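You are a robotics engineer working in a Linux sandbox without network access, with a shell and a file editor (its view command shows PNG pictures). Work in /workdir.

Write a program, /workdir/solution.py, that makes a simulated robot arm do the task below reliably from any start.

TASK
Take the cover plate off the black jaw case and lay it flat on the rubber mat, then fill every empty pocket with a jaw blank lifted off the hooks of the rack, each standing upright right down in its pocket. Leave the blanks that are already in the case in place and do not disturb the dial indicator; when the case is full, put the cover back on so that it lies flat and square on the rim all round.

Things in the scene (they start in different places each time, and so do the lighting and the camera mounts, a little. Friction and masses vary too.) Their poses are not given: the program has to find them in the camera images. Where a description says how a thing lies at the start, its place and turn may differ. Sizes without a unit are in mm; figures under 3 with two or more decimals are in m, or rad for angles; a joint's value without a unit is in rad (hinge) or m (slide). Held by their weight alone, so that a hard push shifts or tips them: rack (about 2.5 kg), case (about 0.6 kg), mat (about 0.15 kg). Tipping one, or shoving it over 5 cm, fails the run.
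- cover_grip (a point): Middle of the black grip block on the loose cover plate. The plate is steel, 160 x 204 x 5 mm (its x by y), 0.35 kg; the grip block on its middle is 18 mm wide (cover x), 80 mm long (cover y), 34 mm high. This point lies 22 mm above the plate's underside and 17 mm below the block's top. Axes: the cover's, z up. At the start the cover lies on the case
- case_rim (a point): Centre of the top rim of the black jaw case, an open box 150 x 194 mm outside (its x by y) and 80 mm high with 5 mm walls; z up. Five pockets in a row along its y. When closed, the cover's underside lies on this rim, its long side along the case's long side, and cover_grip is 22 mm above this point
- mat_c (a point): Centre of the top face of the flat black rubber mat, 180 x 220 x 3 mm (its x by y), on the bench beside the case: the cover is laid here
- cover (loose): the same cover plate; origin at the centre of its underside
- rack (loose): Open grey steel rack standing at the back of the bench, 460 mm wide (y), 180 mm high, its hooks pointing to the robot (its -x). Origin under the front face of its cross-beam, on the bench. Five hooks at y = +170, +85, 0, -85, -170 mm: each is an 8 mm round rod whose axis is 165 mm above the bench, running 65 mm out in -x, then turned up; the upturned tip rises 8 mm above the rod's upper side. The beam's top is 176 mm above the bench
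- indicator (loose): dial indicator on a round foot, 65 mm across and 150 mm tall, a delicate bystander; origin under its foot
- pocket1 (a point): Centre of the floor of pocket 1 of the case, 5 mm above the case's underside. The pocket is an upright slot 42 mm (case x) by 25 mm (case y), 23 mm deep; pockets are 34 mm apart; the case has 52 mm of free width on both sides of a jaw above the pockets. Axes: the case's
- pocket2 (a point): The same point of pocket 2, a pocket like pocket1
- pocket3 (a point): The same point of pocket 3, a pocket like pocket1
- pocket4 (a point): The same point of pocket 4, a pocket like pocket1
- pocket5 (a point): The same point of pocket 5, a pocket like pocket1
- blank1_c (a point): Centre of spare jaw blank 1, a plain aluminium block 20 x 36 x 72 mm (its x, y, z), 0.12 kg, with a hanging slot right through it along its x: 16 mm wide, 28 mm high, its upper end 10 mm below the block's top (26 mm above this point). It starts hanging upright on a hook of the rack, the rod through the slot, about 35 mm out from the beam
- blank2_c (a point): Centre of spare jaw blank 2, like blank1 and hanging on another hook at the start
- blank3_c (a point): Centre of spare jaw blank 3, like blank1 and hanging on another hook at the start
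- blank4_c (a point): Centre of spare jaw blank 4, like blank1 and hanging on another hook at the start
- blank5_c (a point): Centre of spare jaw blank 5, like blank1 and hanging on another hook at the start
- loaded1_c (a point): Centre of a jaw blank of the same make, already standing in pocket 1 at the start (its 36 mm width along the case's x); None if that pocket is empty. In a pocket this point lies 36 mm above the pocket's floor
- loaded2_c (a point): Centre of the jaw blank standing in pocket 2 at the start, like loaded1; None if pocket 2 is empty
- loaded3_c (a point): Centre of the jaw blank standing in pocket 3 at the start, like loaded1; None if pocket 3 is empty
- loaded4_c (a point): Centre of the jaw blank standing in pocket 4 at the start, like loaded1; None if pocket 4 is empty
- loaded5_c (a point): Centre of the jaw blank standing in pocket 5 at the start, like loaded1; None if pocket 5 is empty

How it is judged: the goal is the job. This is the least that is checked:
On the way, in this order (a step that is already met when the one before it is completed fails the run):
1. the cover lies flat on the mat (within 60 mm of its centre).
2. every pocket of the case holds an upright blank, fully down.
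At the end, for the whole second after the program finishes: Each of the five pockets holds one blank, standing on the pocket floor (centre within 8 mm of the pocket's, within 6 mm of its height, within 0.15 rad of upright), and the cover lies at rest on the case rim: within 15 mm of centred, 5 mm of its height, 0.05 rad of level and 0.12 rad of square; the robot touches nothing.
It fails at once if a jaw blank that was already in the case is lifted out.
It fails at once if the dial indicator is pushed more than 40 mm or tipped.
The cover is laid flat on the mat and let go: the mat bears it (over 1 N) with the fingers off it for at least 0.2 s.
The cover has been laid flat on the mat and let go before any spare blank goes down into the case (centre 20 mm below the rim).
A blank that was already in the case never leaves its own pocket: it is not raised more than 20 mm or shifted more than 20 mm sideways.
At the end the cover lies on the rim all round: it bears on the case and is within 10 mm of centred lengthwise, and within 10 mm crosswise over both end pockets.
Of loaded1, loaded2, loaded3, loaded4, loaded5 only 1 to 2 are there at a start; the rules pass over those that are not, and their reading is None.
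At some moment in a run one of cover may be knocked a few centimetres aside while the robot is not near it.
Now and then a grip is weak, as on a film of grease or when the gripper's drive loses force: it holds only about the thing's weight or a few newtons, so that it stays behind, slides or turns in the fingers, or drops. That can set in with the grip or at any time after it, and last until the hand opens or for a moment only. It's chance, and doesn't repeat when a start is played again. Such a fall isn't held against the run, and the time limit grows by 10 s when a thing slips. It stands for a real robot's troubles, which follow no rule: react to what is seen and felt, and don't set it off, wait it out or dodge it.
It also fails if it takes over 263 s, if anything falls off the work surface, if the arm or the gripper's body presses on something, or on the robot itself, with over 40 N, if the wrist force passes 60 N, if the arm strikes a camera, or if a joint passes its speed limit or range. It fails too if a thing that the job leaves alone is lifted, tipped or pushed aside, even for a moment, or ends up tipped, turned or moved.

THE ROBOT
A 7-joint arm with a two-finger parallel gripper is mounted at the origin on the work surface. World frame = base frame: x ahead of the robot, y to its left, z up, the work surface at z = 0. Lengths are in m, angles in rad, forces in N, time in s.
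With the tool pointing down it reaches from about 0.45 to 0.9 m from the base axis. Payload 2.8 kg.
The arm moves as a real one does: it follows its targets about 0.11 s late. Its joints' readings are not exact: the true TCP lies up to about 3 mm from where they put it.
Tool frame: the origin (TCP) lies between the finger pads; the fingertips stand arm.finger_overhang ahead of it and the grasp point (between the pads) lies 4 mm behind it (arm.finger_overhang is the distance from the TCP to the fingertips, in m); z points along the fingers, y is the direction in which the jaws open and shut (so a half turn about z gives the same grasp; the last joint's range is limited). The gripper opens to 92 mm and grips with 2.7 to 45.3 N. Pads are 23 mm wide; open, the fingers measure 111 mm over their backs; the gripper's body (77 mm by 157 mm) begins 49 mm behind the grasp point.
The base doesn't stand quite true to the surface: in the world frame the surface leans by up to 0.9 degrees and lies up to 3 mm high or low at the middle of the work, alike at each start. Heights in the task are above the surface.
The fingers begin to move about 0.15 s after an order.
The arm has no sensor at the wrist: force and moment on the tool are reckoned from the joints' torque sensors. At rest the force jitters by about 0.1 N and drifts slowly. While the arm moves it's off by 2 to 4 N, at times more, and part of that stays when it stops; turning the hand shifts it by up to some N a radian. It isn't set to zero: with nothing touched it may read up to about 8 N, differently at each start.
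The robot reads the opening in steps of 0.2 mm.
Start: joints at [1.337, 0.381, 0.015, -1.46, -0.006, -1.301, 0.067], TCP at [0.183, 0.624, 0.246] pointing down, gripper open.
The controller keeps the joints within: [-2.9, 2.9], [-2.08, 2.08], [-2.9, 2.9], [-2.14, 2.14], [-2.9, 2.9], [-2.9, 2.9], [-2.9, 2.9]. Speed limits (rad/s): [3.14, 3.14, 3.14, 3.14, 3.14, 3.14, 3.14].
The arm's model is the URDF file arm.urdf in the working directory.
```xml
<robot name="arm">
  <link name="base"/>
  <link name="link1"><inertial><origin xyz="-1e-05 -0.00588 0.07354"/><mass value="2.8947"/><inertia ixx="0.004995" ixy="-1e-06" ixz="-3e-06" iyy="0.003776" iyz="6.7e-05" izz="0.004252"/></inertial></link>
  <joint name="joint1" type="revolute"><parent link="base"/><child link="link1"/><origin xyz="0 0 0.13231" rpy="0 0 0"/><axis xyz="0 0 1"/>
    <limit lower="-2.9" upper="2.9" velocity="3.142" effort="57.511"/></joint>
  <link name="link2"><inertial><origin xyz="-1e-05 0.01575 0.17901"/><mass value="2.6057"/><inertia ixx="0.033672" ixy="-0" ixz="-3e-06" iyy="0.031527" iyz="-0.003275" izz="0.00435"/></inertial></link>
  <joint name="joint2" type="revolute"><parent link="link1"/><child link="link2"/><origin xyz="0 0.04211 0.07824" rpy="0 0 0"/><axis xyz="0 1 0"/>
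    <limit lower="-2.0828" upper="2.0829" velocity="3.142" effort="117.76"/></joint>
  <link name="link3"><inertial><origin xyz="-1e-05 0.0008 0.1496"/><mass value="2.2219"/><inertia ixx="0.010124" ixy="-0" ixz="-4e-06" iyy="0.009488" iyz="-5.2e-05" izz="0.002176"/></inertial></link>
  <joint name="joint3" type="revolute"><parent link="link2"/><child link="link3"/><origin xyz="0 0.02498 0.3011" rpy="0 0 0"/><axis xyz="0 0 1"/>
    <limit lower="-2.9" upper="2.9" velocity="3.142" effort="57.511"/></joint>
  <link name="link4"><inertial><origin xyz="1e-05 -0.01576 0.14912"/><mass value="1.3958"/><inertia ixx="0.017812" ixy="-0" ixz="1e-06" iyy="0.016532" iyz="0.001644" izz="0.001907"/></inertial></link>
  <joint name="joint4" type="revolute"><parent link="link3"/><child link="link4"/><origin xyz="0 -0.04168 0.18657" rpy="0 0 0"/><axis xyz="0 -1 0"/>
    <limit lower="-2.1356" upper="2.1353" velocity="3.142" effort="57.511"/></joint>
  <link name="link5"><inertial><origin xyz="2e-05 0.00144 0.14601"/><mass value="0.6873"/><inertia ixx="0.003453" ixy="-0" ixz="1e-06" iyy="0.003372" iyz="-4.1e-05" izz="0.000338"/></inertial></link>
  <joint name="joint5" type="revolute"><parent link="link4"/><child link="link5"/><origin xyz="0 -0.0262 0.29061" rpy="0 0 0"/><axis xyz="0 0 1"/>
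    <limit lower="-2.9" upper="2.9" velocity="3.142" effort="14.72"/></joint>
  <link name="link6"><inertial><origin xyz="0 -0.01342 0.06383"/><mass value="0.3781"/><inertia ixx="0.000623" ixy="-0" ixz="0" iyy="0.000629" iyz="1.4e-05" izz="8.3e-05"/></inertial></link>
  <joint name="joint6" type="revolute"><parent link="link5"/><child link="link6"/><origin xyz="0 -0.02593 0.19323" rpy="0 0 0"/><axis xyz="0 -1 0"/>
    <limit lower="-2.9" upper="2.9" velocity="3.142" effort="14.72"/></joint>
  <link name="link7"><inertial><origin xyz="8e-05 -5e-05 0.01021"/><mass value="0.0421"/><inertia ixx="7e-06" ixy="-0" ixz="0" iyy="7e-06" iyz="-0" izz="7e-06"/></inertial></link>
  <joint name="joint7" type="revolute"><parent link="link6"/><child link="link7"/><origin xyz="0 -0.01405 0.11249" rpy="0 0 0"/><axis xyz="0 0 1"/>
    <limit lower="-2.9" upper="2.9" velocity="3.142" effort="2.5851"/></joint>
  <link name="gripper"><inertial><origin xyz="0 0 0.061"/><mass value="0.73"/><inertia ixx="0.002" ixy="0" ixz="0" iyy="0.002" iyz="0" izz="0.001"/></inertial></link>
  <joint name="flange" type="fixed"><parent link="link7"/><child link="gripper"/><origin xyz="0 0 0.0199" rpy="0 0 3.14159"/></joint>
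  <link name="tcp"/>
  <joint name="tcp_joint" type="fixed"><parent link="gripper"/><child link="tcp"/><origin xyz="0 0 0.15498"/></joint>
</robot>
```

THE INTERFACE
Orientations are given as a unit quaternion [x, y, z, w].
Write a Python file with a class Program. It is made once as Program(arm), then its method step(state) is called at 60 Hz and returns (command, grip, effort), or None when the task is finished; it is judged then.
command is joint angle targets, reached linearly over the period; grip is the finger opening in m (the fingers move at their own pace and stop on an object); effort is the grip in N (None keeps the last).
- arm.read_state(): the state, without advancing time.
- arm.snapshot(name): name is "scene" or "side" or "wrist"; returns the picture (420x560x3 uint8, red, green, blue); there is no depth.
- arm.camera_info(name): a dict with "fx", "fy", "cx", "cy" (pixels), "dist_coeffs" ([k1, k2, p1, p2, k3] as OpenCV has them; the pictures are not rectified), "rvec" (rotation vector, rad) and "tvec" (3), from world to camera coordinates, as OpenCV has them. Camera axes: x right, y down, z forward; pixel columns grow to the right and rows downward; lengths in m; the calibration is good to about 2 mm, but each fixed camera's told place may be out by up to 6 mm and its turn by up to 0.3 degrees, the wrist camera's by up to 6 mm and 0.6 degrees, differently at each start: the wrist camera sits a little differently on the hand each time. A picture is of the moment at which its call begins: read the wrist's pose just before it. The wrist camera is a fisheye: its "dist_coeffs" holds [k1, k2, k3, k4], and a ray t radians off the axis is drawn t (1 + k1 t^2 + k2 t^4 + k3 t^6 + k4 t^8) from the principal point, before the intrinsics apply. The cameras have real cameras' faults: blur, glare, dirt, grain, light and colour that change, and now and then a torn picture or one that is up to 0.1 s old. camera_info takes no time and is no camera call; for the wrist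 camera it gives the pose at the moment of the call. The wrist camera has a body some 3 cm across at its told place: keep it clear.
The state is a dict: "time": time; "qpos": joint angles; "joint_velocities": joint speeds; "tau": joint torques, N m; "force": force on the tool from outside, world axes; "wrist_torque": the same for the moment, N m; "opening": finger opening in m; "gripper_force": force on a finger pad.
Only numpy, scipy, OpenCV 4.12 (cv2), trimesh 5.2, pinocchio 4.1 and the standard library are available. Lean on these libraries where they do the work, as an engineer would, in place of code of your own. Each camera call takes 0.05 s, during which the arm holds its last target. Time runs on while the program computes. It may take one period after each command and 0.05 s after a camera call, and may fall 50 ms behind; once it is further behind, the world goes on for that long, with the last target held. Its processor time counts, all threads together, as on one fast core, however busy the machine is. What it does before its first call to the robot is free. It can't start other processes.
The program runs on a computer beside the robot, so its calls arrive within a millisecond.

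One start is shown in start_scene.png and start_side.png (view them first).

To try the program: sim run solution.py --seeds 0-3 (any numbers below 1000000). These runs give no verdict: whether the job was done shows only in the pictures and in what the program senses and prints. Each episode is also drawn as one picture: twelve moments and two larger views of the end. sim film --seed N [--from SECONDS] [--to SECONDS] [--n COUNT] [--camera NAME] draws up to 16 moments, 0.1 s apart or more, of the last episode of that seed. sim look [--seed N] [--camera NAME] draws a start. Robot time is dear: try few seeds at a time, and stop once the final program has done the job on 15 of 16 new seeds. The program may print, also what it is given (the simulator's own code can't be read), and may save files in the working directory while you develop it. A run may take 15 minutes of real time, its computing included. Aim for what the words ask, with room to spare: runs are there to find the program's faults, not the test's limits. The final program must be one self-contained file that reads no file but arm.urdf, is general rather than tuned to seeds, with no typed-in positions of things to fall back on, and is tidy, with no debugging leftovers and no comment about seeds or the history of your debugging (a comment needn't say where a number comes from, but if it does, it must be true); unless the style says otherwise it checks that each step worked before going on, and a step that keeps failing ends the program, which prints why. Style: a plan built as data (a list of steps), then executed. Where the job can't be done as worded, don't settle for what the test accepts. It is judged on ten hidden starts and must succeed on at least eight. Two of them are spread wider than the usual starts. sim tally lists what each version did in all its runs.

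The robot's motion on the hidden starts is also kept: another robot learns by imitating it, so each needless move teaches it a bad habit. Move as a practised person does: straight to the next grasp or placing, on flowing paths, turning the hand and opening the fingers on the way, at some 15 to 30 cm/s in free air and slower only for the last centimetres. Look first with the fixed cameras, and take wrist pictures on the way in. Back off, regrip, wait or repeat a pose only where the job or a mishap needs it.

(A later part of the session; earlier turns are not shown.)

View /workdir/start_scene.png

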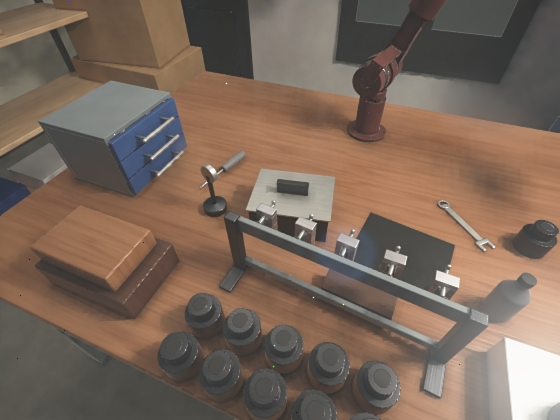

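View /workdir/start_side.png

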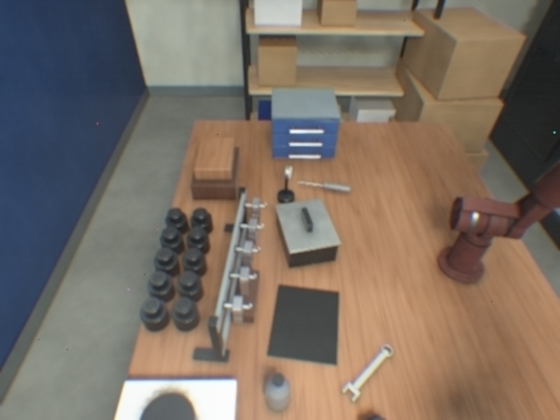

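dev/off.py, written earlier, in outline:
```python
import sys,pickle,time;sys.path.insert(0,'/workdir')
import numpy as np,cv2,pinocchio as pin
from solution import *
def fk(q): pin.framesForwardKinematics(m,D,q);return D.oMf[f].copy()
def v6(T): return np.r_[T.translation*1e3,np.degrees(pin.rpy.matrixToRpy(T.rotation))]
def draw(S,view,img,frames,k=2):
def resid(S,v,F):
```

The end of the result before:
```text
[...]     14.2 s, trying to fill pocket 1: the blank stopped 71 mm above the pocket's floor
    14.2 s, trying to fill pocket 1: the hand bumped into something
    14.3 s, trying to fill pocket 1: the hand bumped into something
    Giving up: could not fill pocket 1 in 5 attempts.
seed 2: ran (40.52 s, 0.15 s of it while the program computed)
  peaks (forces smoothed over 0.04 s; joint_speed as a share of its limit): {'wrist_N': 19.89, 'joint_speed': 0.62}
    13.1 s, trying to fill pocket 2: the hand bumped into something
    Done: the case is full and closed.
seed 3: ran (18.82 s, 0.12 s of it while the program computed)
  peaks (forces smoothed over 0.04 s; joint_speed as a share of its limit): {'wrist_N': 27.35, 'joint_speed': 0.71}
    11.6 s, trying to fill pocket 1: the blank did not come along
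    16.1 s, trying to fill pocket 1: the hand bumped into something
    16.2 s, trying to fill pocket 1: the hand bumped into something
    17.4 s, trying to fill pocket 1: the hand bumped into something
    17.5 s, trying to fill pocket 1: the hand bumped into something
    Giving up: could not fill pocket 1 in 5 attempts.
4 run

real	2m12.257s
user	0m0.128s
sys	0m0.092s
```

```bash
cd /workdir; cat > dev/view.py <<'E'
import sys,pickle;sys.path.insert(0,'/workdir');sys.path.insert(0,'/workdir/dev')
from off import *
SH=lambda n:{'cover':COVER,'case':CASE,'rack':RACK,'mat':MAT}.get(n,BLANK if n[:5] in('spare','pocke') else None)
def rebuild(d,F):
    S=Scene();fr={n:S.add(SH(n)) for n,*_ in F['snap']};p=d['pics'][F['pic']]
    for n,par,L,pr in F['snap']: fr[n].parent=fr.get(par);fr[n].local=pin.SE3(L);fr[n].present=pr
    fr['hand'].shape=hand_shape(p['st']['opening'])
    return S,fr,View(p['img'],p['info'],fr[p['cam']],p['cam']=='wrist')
if __name__=='__main__':
    d=pickle.load(open(f'data/r{sys.argv[1]}.pkl','rb'));t0,t1=map(float,sys.argv[2:4]) if len(sys.argv)>2 else (0,1e9);ims=[]
    for n in d['notes']:
        if t0<=n[0]<=t1: print(n)
    for i,p in enumerate(d['pics']):
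        if not t0<=p['st']['time']<=t1: continue
        last={F['name']:F for F in d['fits'] if F['pic']==i};im=cv2.resize(p['img'],None,fx=1.6,fy=1.6,interpolation=cv2.INTER_CUBIC)
        im=(255*(im/255.)**.8).astype(np.uint8)
        print('%2d %.2f %s %s'%(i,p['st']['time'],p['cam'],p['name']),v6(fk(p['st']['qpos'])*DOWN),'gf %.0f'%p['st']['gripper_force'])
        for F in d['fits']:
            if F['pic']!=i: continue
            S,fr,v=rebuild(d,F);f_=fr[F['name']]
            if F['res'] is None: print('     ',F['name'],None);continue
            f_.local=f_.local*pin.exp6(F['res'][0]);tw=F['res'][0]
            print('      %-7s q=%.2f'%(F['name'],F['res'][2]),'d',np.r_[tw[:3]*1e3,np.degrees(tw[3:])],'local',v6(f_.local))
            if F is last[F['name']]:
                P=apply(f_.world,f_.shape.points);P=P[~S.hidden(v,P,f_ if F['name']=='hand' else None)];px,_,ok=v.project(apply(v.camera.world.inverse(),P))
                for q in px[ok]: cv2.circle(im,tuple((((q+.5)*1.6-.5)*16).astype(int)),12,(0,255,0),-1,cv2.LINE_AA,4)
        im=im[90:570,200:700].copy();cv2.putText(im,'%d %.1f %s'%(i,p['st']['time'],p['name']),(4,16),0,.55,(255,255,0),2);ims.append(im)
    ims=ims[:16];ims+=[ims[0]*0]*(-len(ims)%4)
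    cv2.imwrite(f'pics/v{sys.argv[1]}.png',np.vstack([np.hstack(ims[i:i+4]) for i in range(0,len(ims),4)])[...,::-1])
E
python3 dev/view.py 1 1 20; python3 dev/view.py 3 8 20; python3 dev/plot.py data/r2.pkl 0 22
```

View /workdir/pics/v1.png

View /workdir/pics/v3.png

View /workdir/pics/plot.png

```text
 3 3.62 wrist take_cover [ 494.6 -160.5  173.8   -0.3   -0.2   86.7] gf 0
      cover   q=0.63 d [-2.7 -5.3  2.2 -0.1  0.  -0.1] local [ -48.5 -190.1   82.2   -0.1    0.    -3.3]
      hand    q=0.75 d [ 0.3  0.1 -0.3  0.  -0.1 -0. ] local [ 494.  -157.9  174.6  179.7   -0.1   86.7]
 4 4.52 wrist grip [ 501.3 -187.4   98.7   -0.2   -0.2   86.9] gf 40
      cover   q=0.67 d [-0.2 -2.5  0.1 -0.3  0.2  0.1] local [ -3.3  -0.2  19.3 179.7  -0.2  89.9]
 5 4.93 wrist move_cover [ 495.6 -186.8  106.7    0.6   -0.4   86.7] gf 40
      cover   q=0.72 d [-0.3 -0.1  0.1 -0.  -0.1  0. ] local [ -3.2  -0.4  19.2 179.8   0.1  90. ]
      cover   q=0.72 d [-0.3 -0.1  0.1 -0.1 -0.1  0. ] local [ -3.2  -0.4  19.2 179.7   0.1  90. ]
      cover   q=0.73 d [-0.4 -0.1  0.1 -0.  -0.2  0. ] local [ -3.2  -0.5  19.2 179.7   0.2  90. ]
 6 6.50 wrist move_cover [491.2 116.4  90.4  -0.5  -0.5  90.7] gf 40
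      cover   q=0.70 d [-0.2 -0.2  0.1 -0.1 -0.1  0. ] local [ -3.3  -0.3  19.2 179.7   0.1  89.9]
      cover   q=0.71 d [-0.2 -0.1  0.3 -0.3 -0.1  0. ] local [ -3.3  -0.3  19.  179.4   0.1  89.9]
      cover   q=0.71 d [-0.2 -0.1  0.1 -0.2 -0.2  0. ] local [ -3.3  -0.4  19.1 179.6   0.2  89.9]
 7 7.50 wrist move_cover [490.  115.5  23.6  -0.2  -0.5  90.8] gf 0
      cover   q=0.75 d [ 0.2 -0.1  0.  -0.1 -0.   0.1] local [-60.  112.8   4.2  -0.1  -0.    1. ]
 8 7.55 side plan_filling [490.2 115.5  23.3  -0.2  -0.5  90.7] gf 0
      case    q=0.35 d [-3.6 -1.7 -1.4  0.3 -0.1  0.7] local [ -49.2 -186.5   -1.4    0.3   -0.1   -2.5]
 9 7.60 scene plan_filling [490.4 115.5  23.6  -0.2  -0.5  90.7] gf 0
      case    q=0.50 d [-1.3  1.2 -3.1  0.3 -0.4  0.5] local [ -50.  -185.2   -3.2    0.3   -0.4   -2. ]
10 9.63 wrist take_blank [ 631.9 -147.2  181.     0.3   -0.4    2.1] gf 0
      rack    q=0.53 d [-2.8 -1.   3.6 -0.  -0.1  0.1] local [138.5  25.9   3.6  -0.   -0.1   2.5]
      spare0  q=0.51 d [ 1.  -0.6 -0.9 -0.6 -0.1 -2. ] local [ -31.6 -170.3  142.1   -0.7   -0.    -2.4]
11 10.45 wrist grip [ 665.8 -145.4  153.4   -0.2   -0.5    0.2] gf 40
      spare0  q=0.50 d [-3.5  0.1 -0.3  0.  -0.8  0.1] local [  -3.7   -0.1   10.5 -180.     0.8   -0.1]
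12 11.02 wrist take_blank [ 664.5 -145.6  163.9   -0.2   -0.4    0.1] gf 40
      spare0  q=0.57 d [-0.3 -0.  -0.1 -0.  -0.   0. ] local [ -3.8  -0.   10.4 180.    0.5  -0.1]
      spare0  q=0.59 d [-0.7  0.  -0.7 -0.  -0.1  0. ] local [ -4.2  -0.1  11.1 180.    0.6  -0.1]
      spare0  q=0.58 d [-0.4 -0.  -0.3 -0.  -0.   0.1] local [ -3.9  -0.   10.6 180.    0.5  -0.1]
13 12.65 wrist stand_blank [ 495.7 -253.7  138.4   -0.5    0.1   87. ] gf 40
      spare0  q=0.56 d [-0.1 -0.1  0.2 -0.   0.1 -0. ] local [ -3.9   0.   10.3 180.    0.3  -0.1]
      spare0  q=0.58 d [ 0.8 -0.1  2.2  0.   0.8 -0. ] local [  -3.     0.1    8.4 -180.    -0.3   -0.1]
      spare0  q=0.58 d [ 0.1 -0.1  0.5  0.   0.3 -0. ] local [  -3.8    0.1   10.  -180.     0.2   -0.1]
      case    q=0.54 d [-1.9 -2.5  1.6 -0.3  0.3  0.3] local [ -51.3 -188.2    1.5   -0.2    0.2   -1.7]
14 12.78 wrist stand_blank [ 497.4 -250.2  121.7   -0.5    0.    87.9] gf 40
      spare0  q=0.53 d [-0.1 -0.   0.2 -0.   0.1 -0. ] local [ -3.8   0.   10.1 180.    0.3  -0.1]
      spare0  q=0.51 d [ 1.4  0.1  3.3 -0.1  0.9 -0. ] local [ -2.3  -0.1   7.  179.9  -0.5  -0.1]
      spare0  q=0.54 d [-0.  -0.   0.4  0.   0.1  0. ] local [ -3.7   0.1  10.  180.    0.3  -0.1]
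      case    q=0.60 d [ 0.2 -0.   1.7 -0.2  0.2 -0.2] local [ -51.1 -188.     1.6   -0.2    0.2   -1.8]
15 14.02 wrist stand_blank [ 500.1 -254.1  138.8   -1.     0.4   88.1] gf 40
      spare0  q=0.56 d [ 0.  -0.1  0.2  0.   0.   0. ] local [ -3.7   0.1  10.  180.    0.3  -0.1]
      spare0  q=0.57 d [ 0.5 -0.1  1.1  0.1  0.3  0. ] local [  -3.2    0.2    9.1 -180.     0.    -0.1]
      spare0  q=0.56 d [ 0.1 -0.1  0.3  0.1  0.1  0. ] local [  -3.6    0.1    9.9 -180.     0.2   -0.1]
      case    q=0.54 d [ 0.2 -0.1  0.4  0.   0.2 -0.1] local [ -51.1 -188.2    0.6   -0.     0.2   -1.9]
16 14.15 wrist stand_blank [ 496.6 -252.6  121.6   -0.3    0.1   88.1] gf 40
      spare0  q=0.52 d [-0.1 -0.   0.2  0.   0.   0. ] local [  -3.7    0.1    9.9 -180.     0.3   -0.1]
      spare0  q=0.51 d [ 0.2 -0.1  0.7  0.   0.2  0. ] local [  -3.5    0.1    9.4 -180.     0.1   -0.1]
      spare0  q=0.52 d [-0.  -0.   0.3  0.1  0.   0. ] local [  -3.6    0.1    9.8 -180.     0.3   -0.1]
      case    q=0.61 d [-0.2  0.1  0.4 -0.1  0.1  0.1] local [ -51.3 -188.1    0.6   -0.2    0.2   -1.7]
10 9.30 wrist take_blank [569.4 -80.  181.5   0.6  -0.5  -4.5] gf 0
      rack    q=0.54 d [-1.7 -3.2  2.1 -0.1 -0.1  0.3] local [101.6  84.4   2.2  -0.1  -0.1  -4.2]
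      spare0  q=0.57 d [-0.4 -0.4 -2.5 -0.7 -0.2  1.3] local [ -37.6 -170.3  140.6   -0.7   -0.2    1.3]
11 10.10 wrist grip [600.4 -83.6 153.5  -0.1  -0.6  -3. ] gf 40
      spare0  q=0.49 d [-0.4  0.4  1.1 -0.4  0.3  0.1] local [ -0.5  -0.4   9.  179.6  -0.3  -0.1]
12 10.67 wrist take_blank [599.2 -84.2 164.6  -0.2  -0.5  -3. ] gf 14
      spare0  q=0.55 d [ 0.2  0.3  0.3 -0.2 -0.1 -0. ] local [ -0.3  -0.4   9.2 179.7  -0.2  -0. ]
      spare0  q=0.51 d [-0.3 -0.2 -0.7  0.  -0.3 -0.1] local [ -0.7   0.1  10.2 179.9   0.1   0. ]
      spare0  q=0.57 d [ 0.4  0.3  0.7 -0.4 -0.  -0.1] local [ -0.1  -0.4   8.8 179.5  -0.2   0. ]
13 13.05 wrist take_blank [567.7 -81.  181.   -0.1  -0.5  -2.9] gf 0
      rack    q=0.50 d [-0.4  0.1  0.6 -0.1 -0.   0. ] local [101.6  83.8   0.6  -0.1  -0.   -4.2]
      spare0  q=0.64 d [-0.5  0.2 -1.6 -1.  -0.2 -0.2] local [ -38.2 -169.4  141.1   -1.6   -0.3    1.1]
14 13.83 wrist grip [599.2 -83.8 152.9  -1.   -0.8  -3.3] gf 40
      spare0  q=0.50 d [ 0.1  0.1  0.6 -0.3  0.2 -0.1] local [  0.   -0.1   9.5 179.7  -0.3   0.1]
15 14.40 wrist take_blank [598.2 -83.  164.1  -1.1  -0.7  -3.2] gf 40
      spare0  q=0.58 d [ 0.   0.3  0.3 -0.1  0.1 -0. ] local [  0.   -0.3   9.4 179.8  -0.2   0.1]
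      spare0  q=0.57 d [ 1.1  0.1  2.6 -0.1  0.6 -0. ] local [  1.1  -0.1   7.1 179.9  -0.7   0.1]
      spare0  q=0.59 d [ 0.2  0.3  0.8 -0.3  0.2  0. ] local [  0.2  -0.3   8.9 179.6  -0.3   0.1]
16 15.97 wrist stand_blank [ 426.9 -187.8  136.1   -0.3   -0.9   81. ] gf 40
      spare0  q=0.51 d [ 0.1  0.  -0.2  0.   0.1  0. ] local [  0.3  -0.1   9.5 179.9  -0.4   0. ]
      spare0  q=0.53 d [ 1.2 -0.3  2.7  0.2  0.7  0.1] local [   1.4    0.2    6.6 -180.    -1.     0. ]
      spare0  q=0.51 d [-0.   0.  -0.4  0.1  0.2  0. ] local [  0.2  -0.1   9.7 180.   -0.4   0. ]
      case    q=0.53 d [-2.  -2.2  1.2 -0.3  0.1  1. ] local [-114.4 -120.9    1.2   -0.2    0.1   -7.5]
17 17.25 wrist stand_blank [ 430.3 -190.3  136.1   -0.9   -0.6   82.5] gf 40
      spare0  q=0.51 d [ 0.  -0.  -0.1  0.   0.1  0. ] local [  0.2  -0.1   9.5 179.9  -0.4   0. ]
      spare0  q=0.54 d [ 1.3 -0.4  3.1  0.2  0.7  0.1] local [   1.5    0.3    6.3 -179.9   -1.     0. ]
      spare0  q=0.51 d [ 0.2 -0.1  0.7  0.2  0.2  0.1] local [   0.4   -0.     8.7 -179.9   -0.5   -0. ]
      case    q=0.55 d [ 0.3  0.   1.1 -0.2  0.1 -0.1] local [-114.  -120.9    1.1   -0.2    0.1   -7.6]
```

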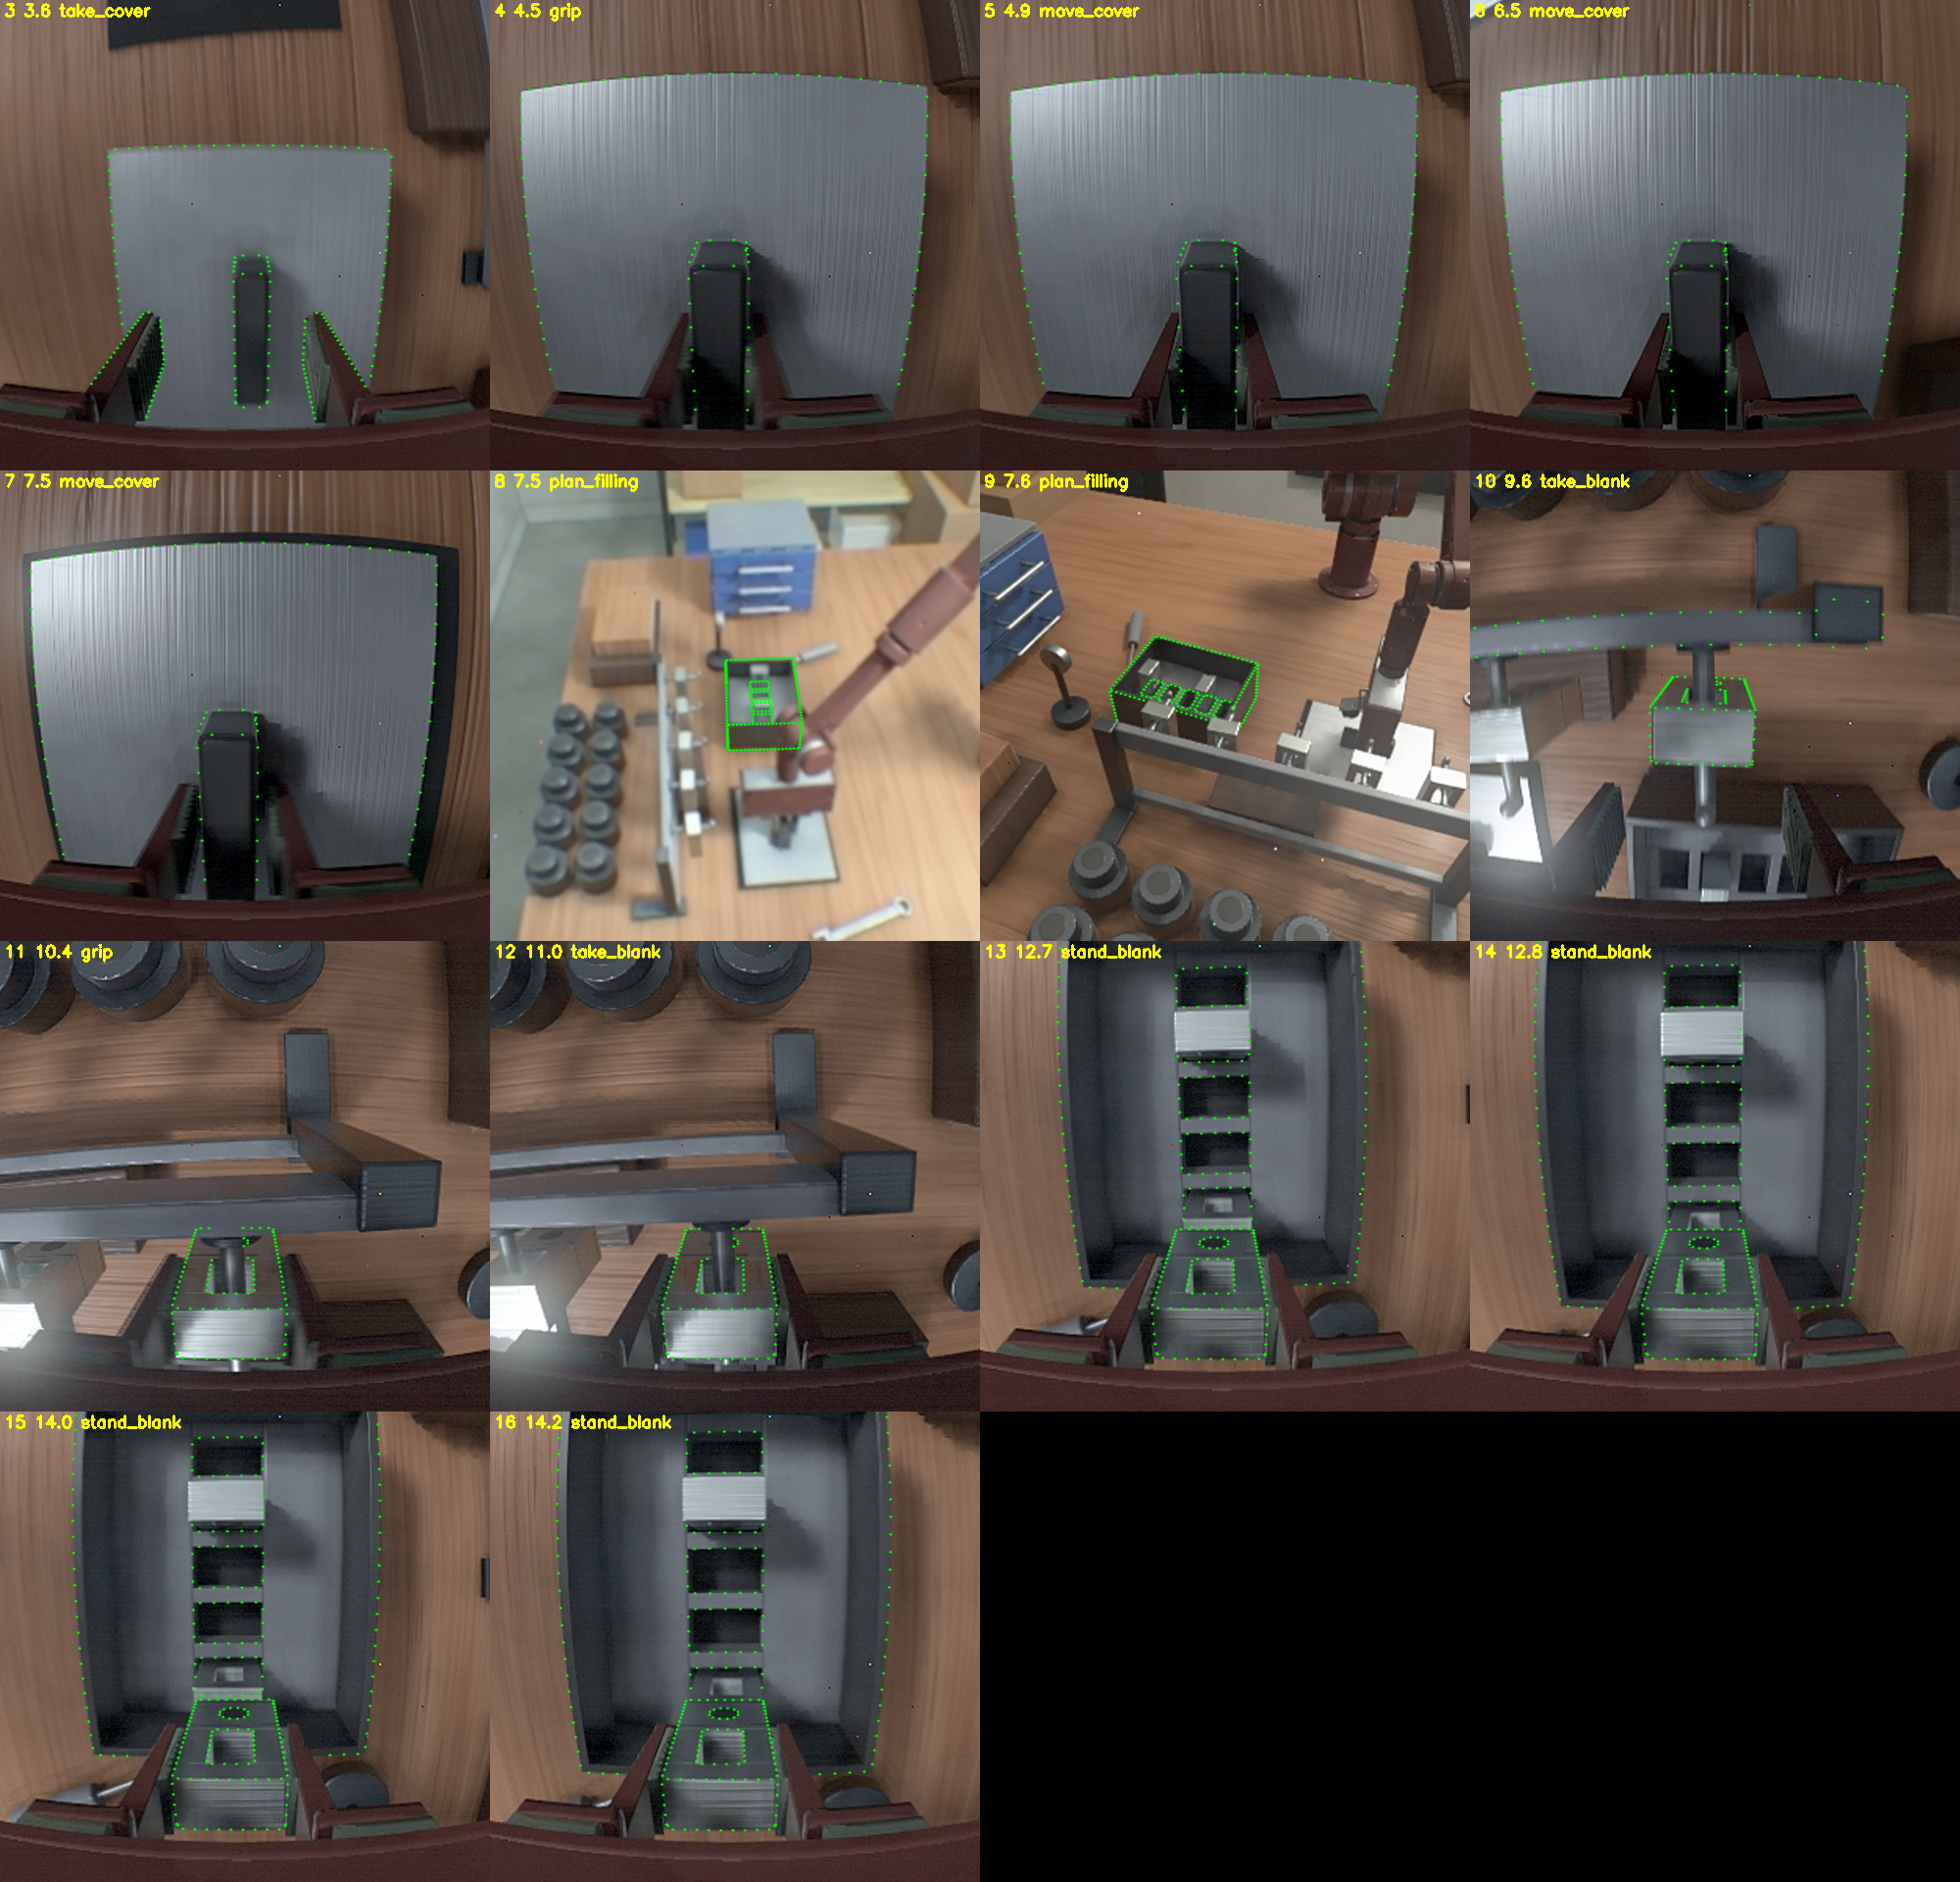

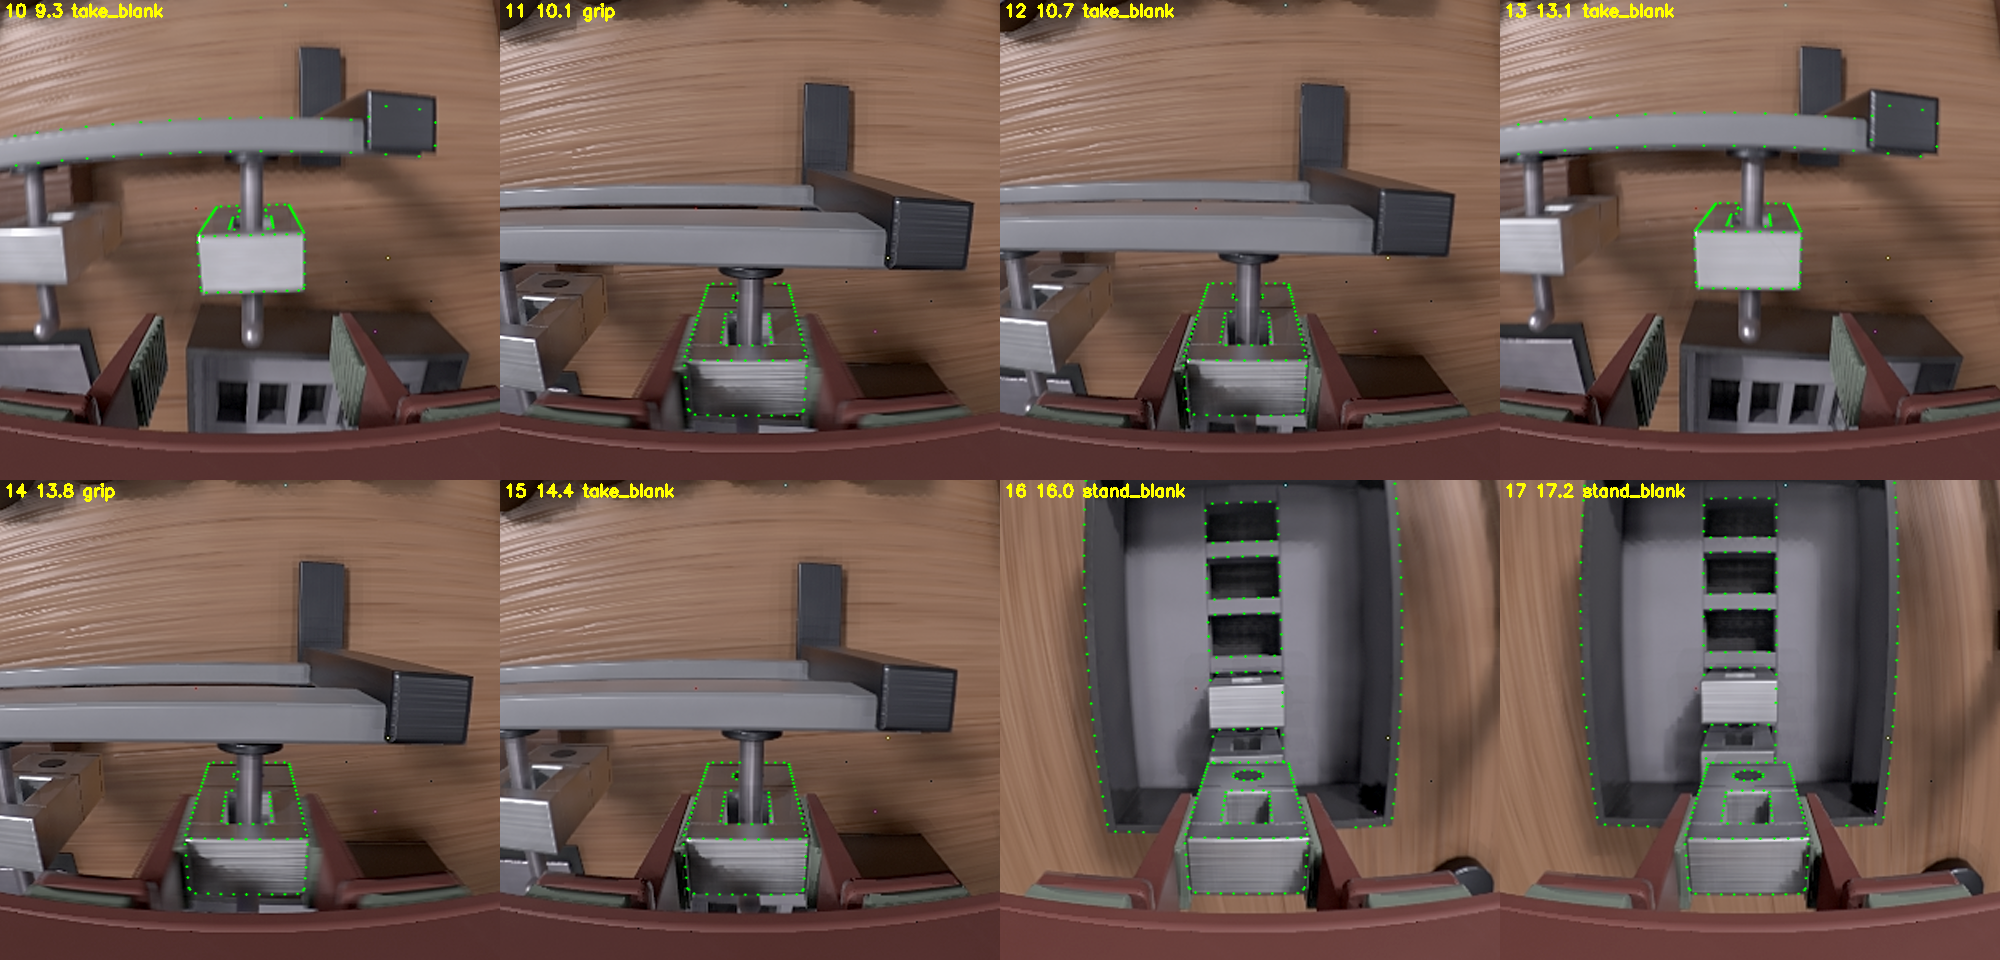

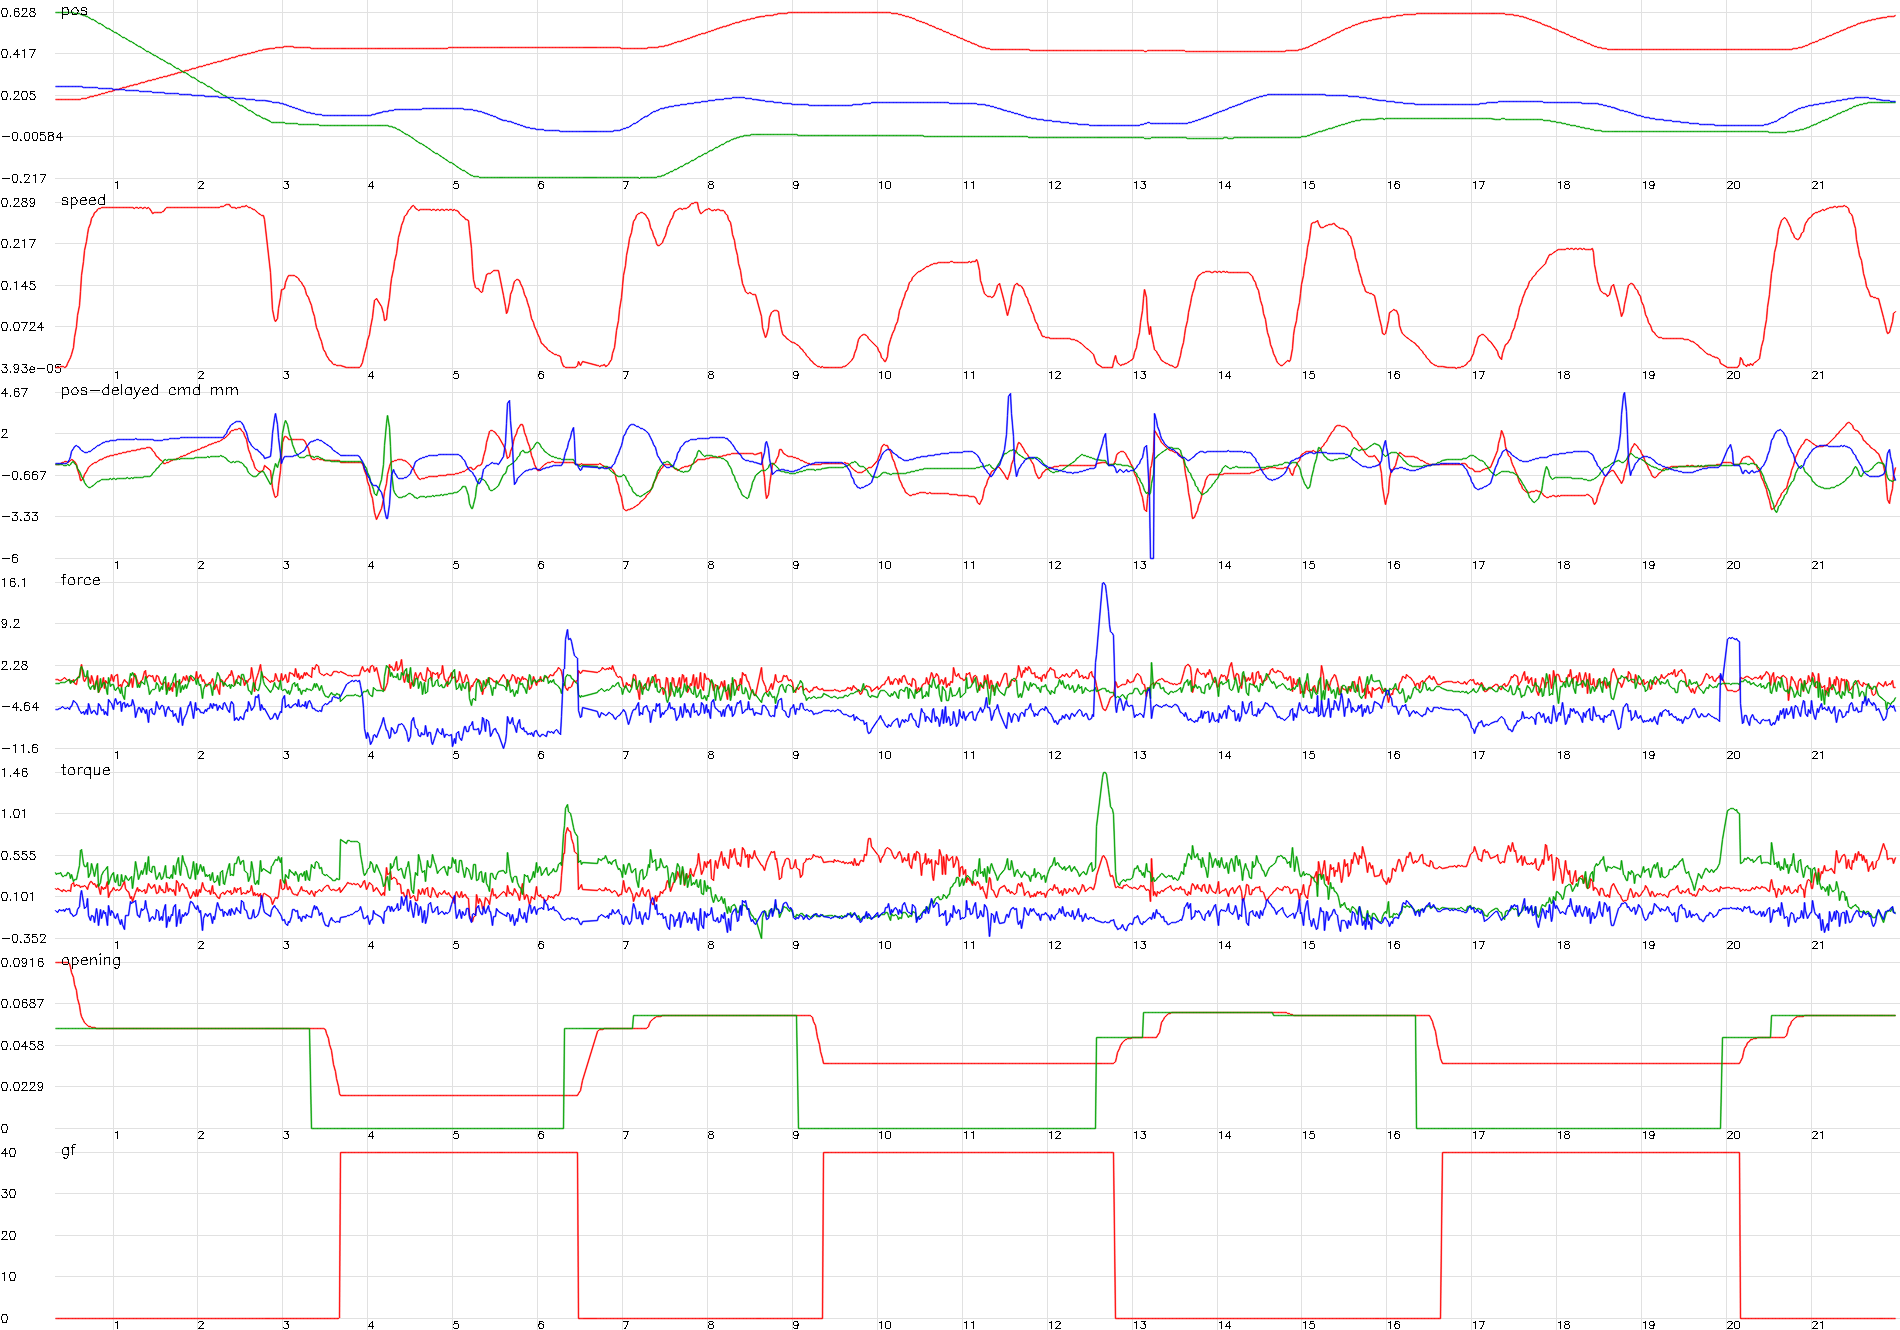

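```bash
cd /workdir; cat > dev/occ.py <<'E'
import sys;sys.path.insert(0,'dev')
from view import *
np.set_printoptions(precision=2,suppress=True,linewidth=190)
def light(S,v,case,c,hx,hy):
    P=apply(case.world,np.array(c)+np.array(list(itertools.product((-hx,0,hx),(-hy,0,hy),[0]))))
    px,_,ok=v.project(apply(v.camera.world.inverse(),P));ok&=~S.hidden(v,P)
    return np.log(np.median(v.sample(px[ok][None]).mean(2))+10) if ok.sum()>=4 else np.nan
TOP=Shape(flat_edges(block(10,18,-36,36)),[],4)
ims=[]
for sd in sys.argv[1:]:
    d=pickle.load(open(f'data/r{sd}.pkl','rb'));n=0;print('seed',sd)
    for i,p in enumerate(d['pics']):
        if p['name'] not in('plan_filling','take_blank','stand_blank') or n>=5: continue
        F=[F for F in d['fits'] if F['pic']==i] or [F for F in d['fits'] if F['pic']==i+1];n+=1
        S,fr,v=rebuild(d,dict(F[-1],pic=i));case=fr['case']
        for k in range(5): fr['pocket%d'%k].present=False
        r=S.fit(v,case,spread(2,2,1,.003,.003,.01))
        if r is None: continue
        case.local=case.local*pin.exp6(r.twist);q=[];top=[];hole=[];nest=[];qt=[]
        for k,y in enumerate(POCKET_Y):
            b=fr['pocket%d'%k];b.shape=BLANK;b.parent=case;b.local=Program.seat(k);b.present=True;f_=S.fit(v,b,spread(1.2,1.2,.3,.01,.01,.03));q.append(f_.quality if f_ else np.nan)
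            b.shape=TOP;f_=S.fit(v,b,spread(1.2,1.2,.3,.01,.01,.03));qt.append(f_.quality if f_ else np.nan);b.present=False
            top.append(light(S,v,case,[0,y,.0775],.011,.004));hole.append(light(S,v,case,[0,y,.0285],.012,.005))
            nest+=[light(S,v,case,[x,y,.0285],.005,.01) for x in(-.036,.036)]
        ref=np.nanmedian(nest)
        print('  %-5s %.2f'%(p['cam'],r.quality),'q',np.array(q),'qt',np.array(qt),'top',np.array(top)-ref,'hole',np.array(hole)-ref)
        c=v.project(apply(v.camera.world.inverse()*case.world,np.array([[0,0,.05]])))[0][0];w=260 if p['cam']=='wrist' else 110
        ims.append(cv2.resize(cv2.getRectSubPix((255*(p['img']/255.)**.7).astype(np.uint8),(w,w),tuple(np.clip(c,0,419.))),(300,300),interpolation=cv2.INTER_CUBIC))
    ims+=[ims[0]*0]*(-len(ims)%5)
cv2.imwrite('pics/z1.png',np.vstack([np.hstack(ims[i:i+5]) for i in range(0,len(ims),5)])[...,::-1])
E
python3 dev/occ.py 0 1 2 3 2>&1 | grep -v -i warn
```

View /workdir/pics/z1.png

```text
  ref=np.nanmedian(nest)
seed 0
  side  0.27 q [0.18 0.19 0.32 0.33 0.13] qt [0.25 0.06 0.32 0.48 0.09] top [-1.1  -0.37  0.4   0.43 -0.09] hole [-0.43  0.4   0.41 -0.15   nan]
  scene 0.49 q [0.17 0.2  0.62 0.6  0.34] qt [0.18 0.21 0.79 0.77 0.14] top [-0.19 -0.01  0.41  0.43 -0.54] hole [-1.04   nan -0.27 -0.25 -1.08]
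  wrist 0.57 q [0.33 0.25 0.28 0.62 0.09] qt [0.11 0.27  nan  nan  nan] top [-0.1   0.01   nan   nan   nan] hole [-1.24 -1.06   nan   nan -0.62]
  wrist 0.41 q [nan nan nan nan nan] qt [nan nan nan nan nan] top [nan nan nan nan nan] hole [  nan -0.77   nan   nan   nan]
  wrist 0.55 q [0.29 0.35 0.89 0.36 0.22] qt [0.48 0.47 0.91 0.57 0.24] top [  nan -0.4   0.24  0.24 -0.88] hole [-0.75 -1.34  0.24  0.24 -1.44]
seed 1
  side  0.33 q [0.43 0.23 0.32 0.32 0.19] qt [ nan  nan 0.28 0.51 0.15] top [ 0.18 -0.32 -0.19  0.26 -0.3 ] hole [-0.36 -0.25  0.02 -0.27   nan]
  scene 0.47 q [0.44 0.19 0.14 0.45 0.21] qt [0.63 0.14 0.15 0.73 0.11] top [ 0.43 -0.11 -0.01  0.5  -0.07] hole [-0.17 -0.21 -0.73 -0.14 -0.61]
  wrist 0.62 q [ nan 0.27 0.43 0.68 0.65] qt [nan nan nan nan nan] top [nan nan nan nan nan] hole [  nan -1.01 -1.16 -0.19 -0.82]
  wrist 0.70 q [nan nan nan nan nan] qt [nan nan nan nan nan] top [nan nan nan nan nan] hole [nan nan nan nan nan]
  wrist 0.53 q [0.59 0.3  0.64 0.41 0.23] qt [0.83 0.43 0.66 0.59 0.33] top [  nan -0.26 -0.98  0.69 -0.74] hole [-0.26 -1.15 -1.    0.66 -1.27]
seed 2
  side  0.31 q [0.17 0.22 0.32 0.15 0.32] qt [0.18 0.05 0.34 0.12 0.21] top [-0.96 -0.32  0.39 -0.02 -0.56] hole [-0.4   0.42 -0.07 -0.47   nan]
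  scene 0.49 q [0.13 0.17 0.38 0.17 0.16] qt [0.23 0.24 0.61 0.24 0.2 ] top [-0.23  0.02  0.13  0.01 -0.53] hole [-1.12 -1.4  -0.36 -1.05 -2.07]
  wrist 0.48 q [ nan  nan 0.29  nan  nan] qt [nan nan nan nan nan] top [nan nan nan nan nan] hole [nan nan nan nan nan]
  wrist 0.42 q [0.39 0.5  0.45 0.28 0.03] qt [0.37 0.62 0.4  0.36 0.02] top [  nan -1.03  0.36 -0.25 -0.17] hole [-0.93 -0.98  0.32 -0.59 -0.34]
seed 3
  side  0.33 q [0.42 0.33 0.21 0.31 0.22] qt [0.34 0.33 0.06 0.21 0.13] top [ 0.07  0.09 -0.36 -0.2  -0.18] hole [-0.19 -0.25 -0.4  -0.41   nan]
  scene 0.45 q [0.38 0.38 0.19 0.14 0.17] qt [0.56 0.56 0.28 0.18 0.23] top [ 0.04  0.12  0.03  0.07 -0.05] hole [-0.42 -0.28 -0.37 -0.55 -1.27]
  wrist 0.58 q [ nan  nan 0.21 0.56 0.74] qt [nan nan nan nan nan] top [nan nan nan nan nan] hole [  nan   nan -1.13 -1.1  -1.79]
  wrist 0.64 q [nan nan nan nan nan] qt [nan nan nan nan nan] top [nan nan nan nan nan] hole [nan nan nan nan nan]
  wrist 0.61 q [ nan 0.31 0.2  0.54 0.69] qt [nan nan nan nan nan] top [nan nan nan nan nan] hole [  nan   nan -1.1  -1.04 -1.92]
```

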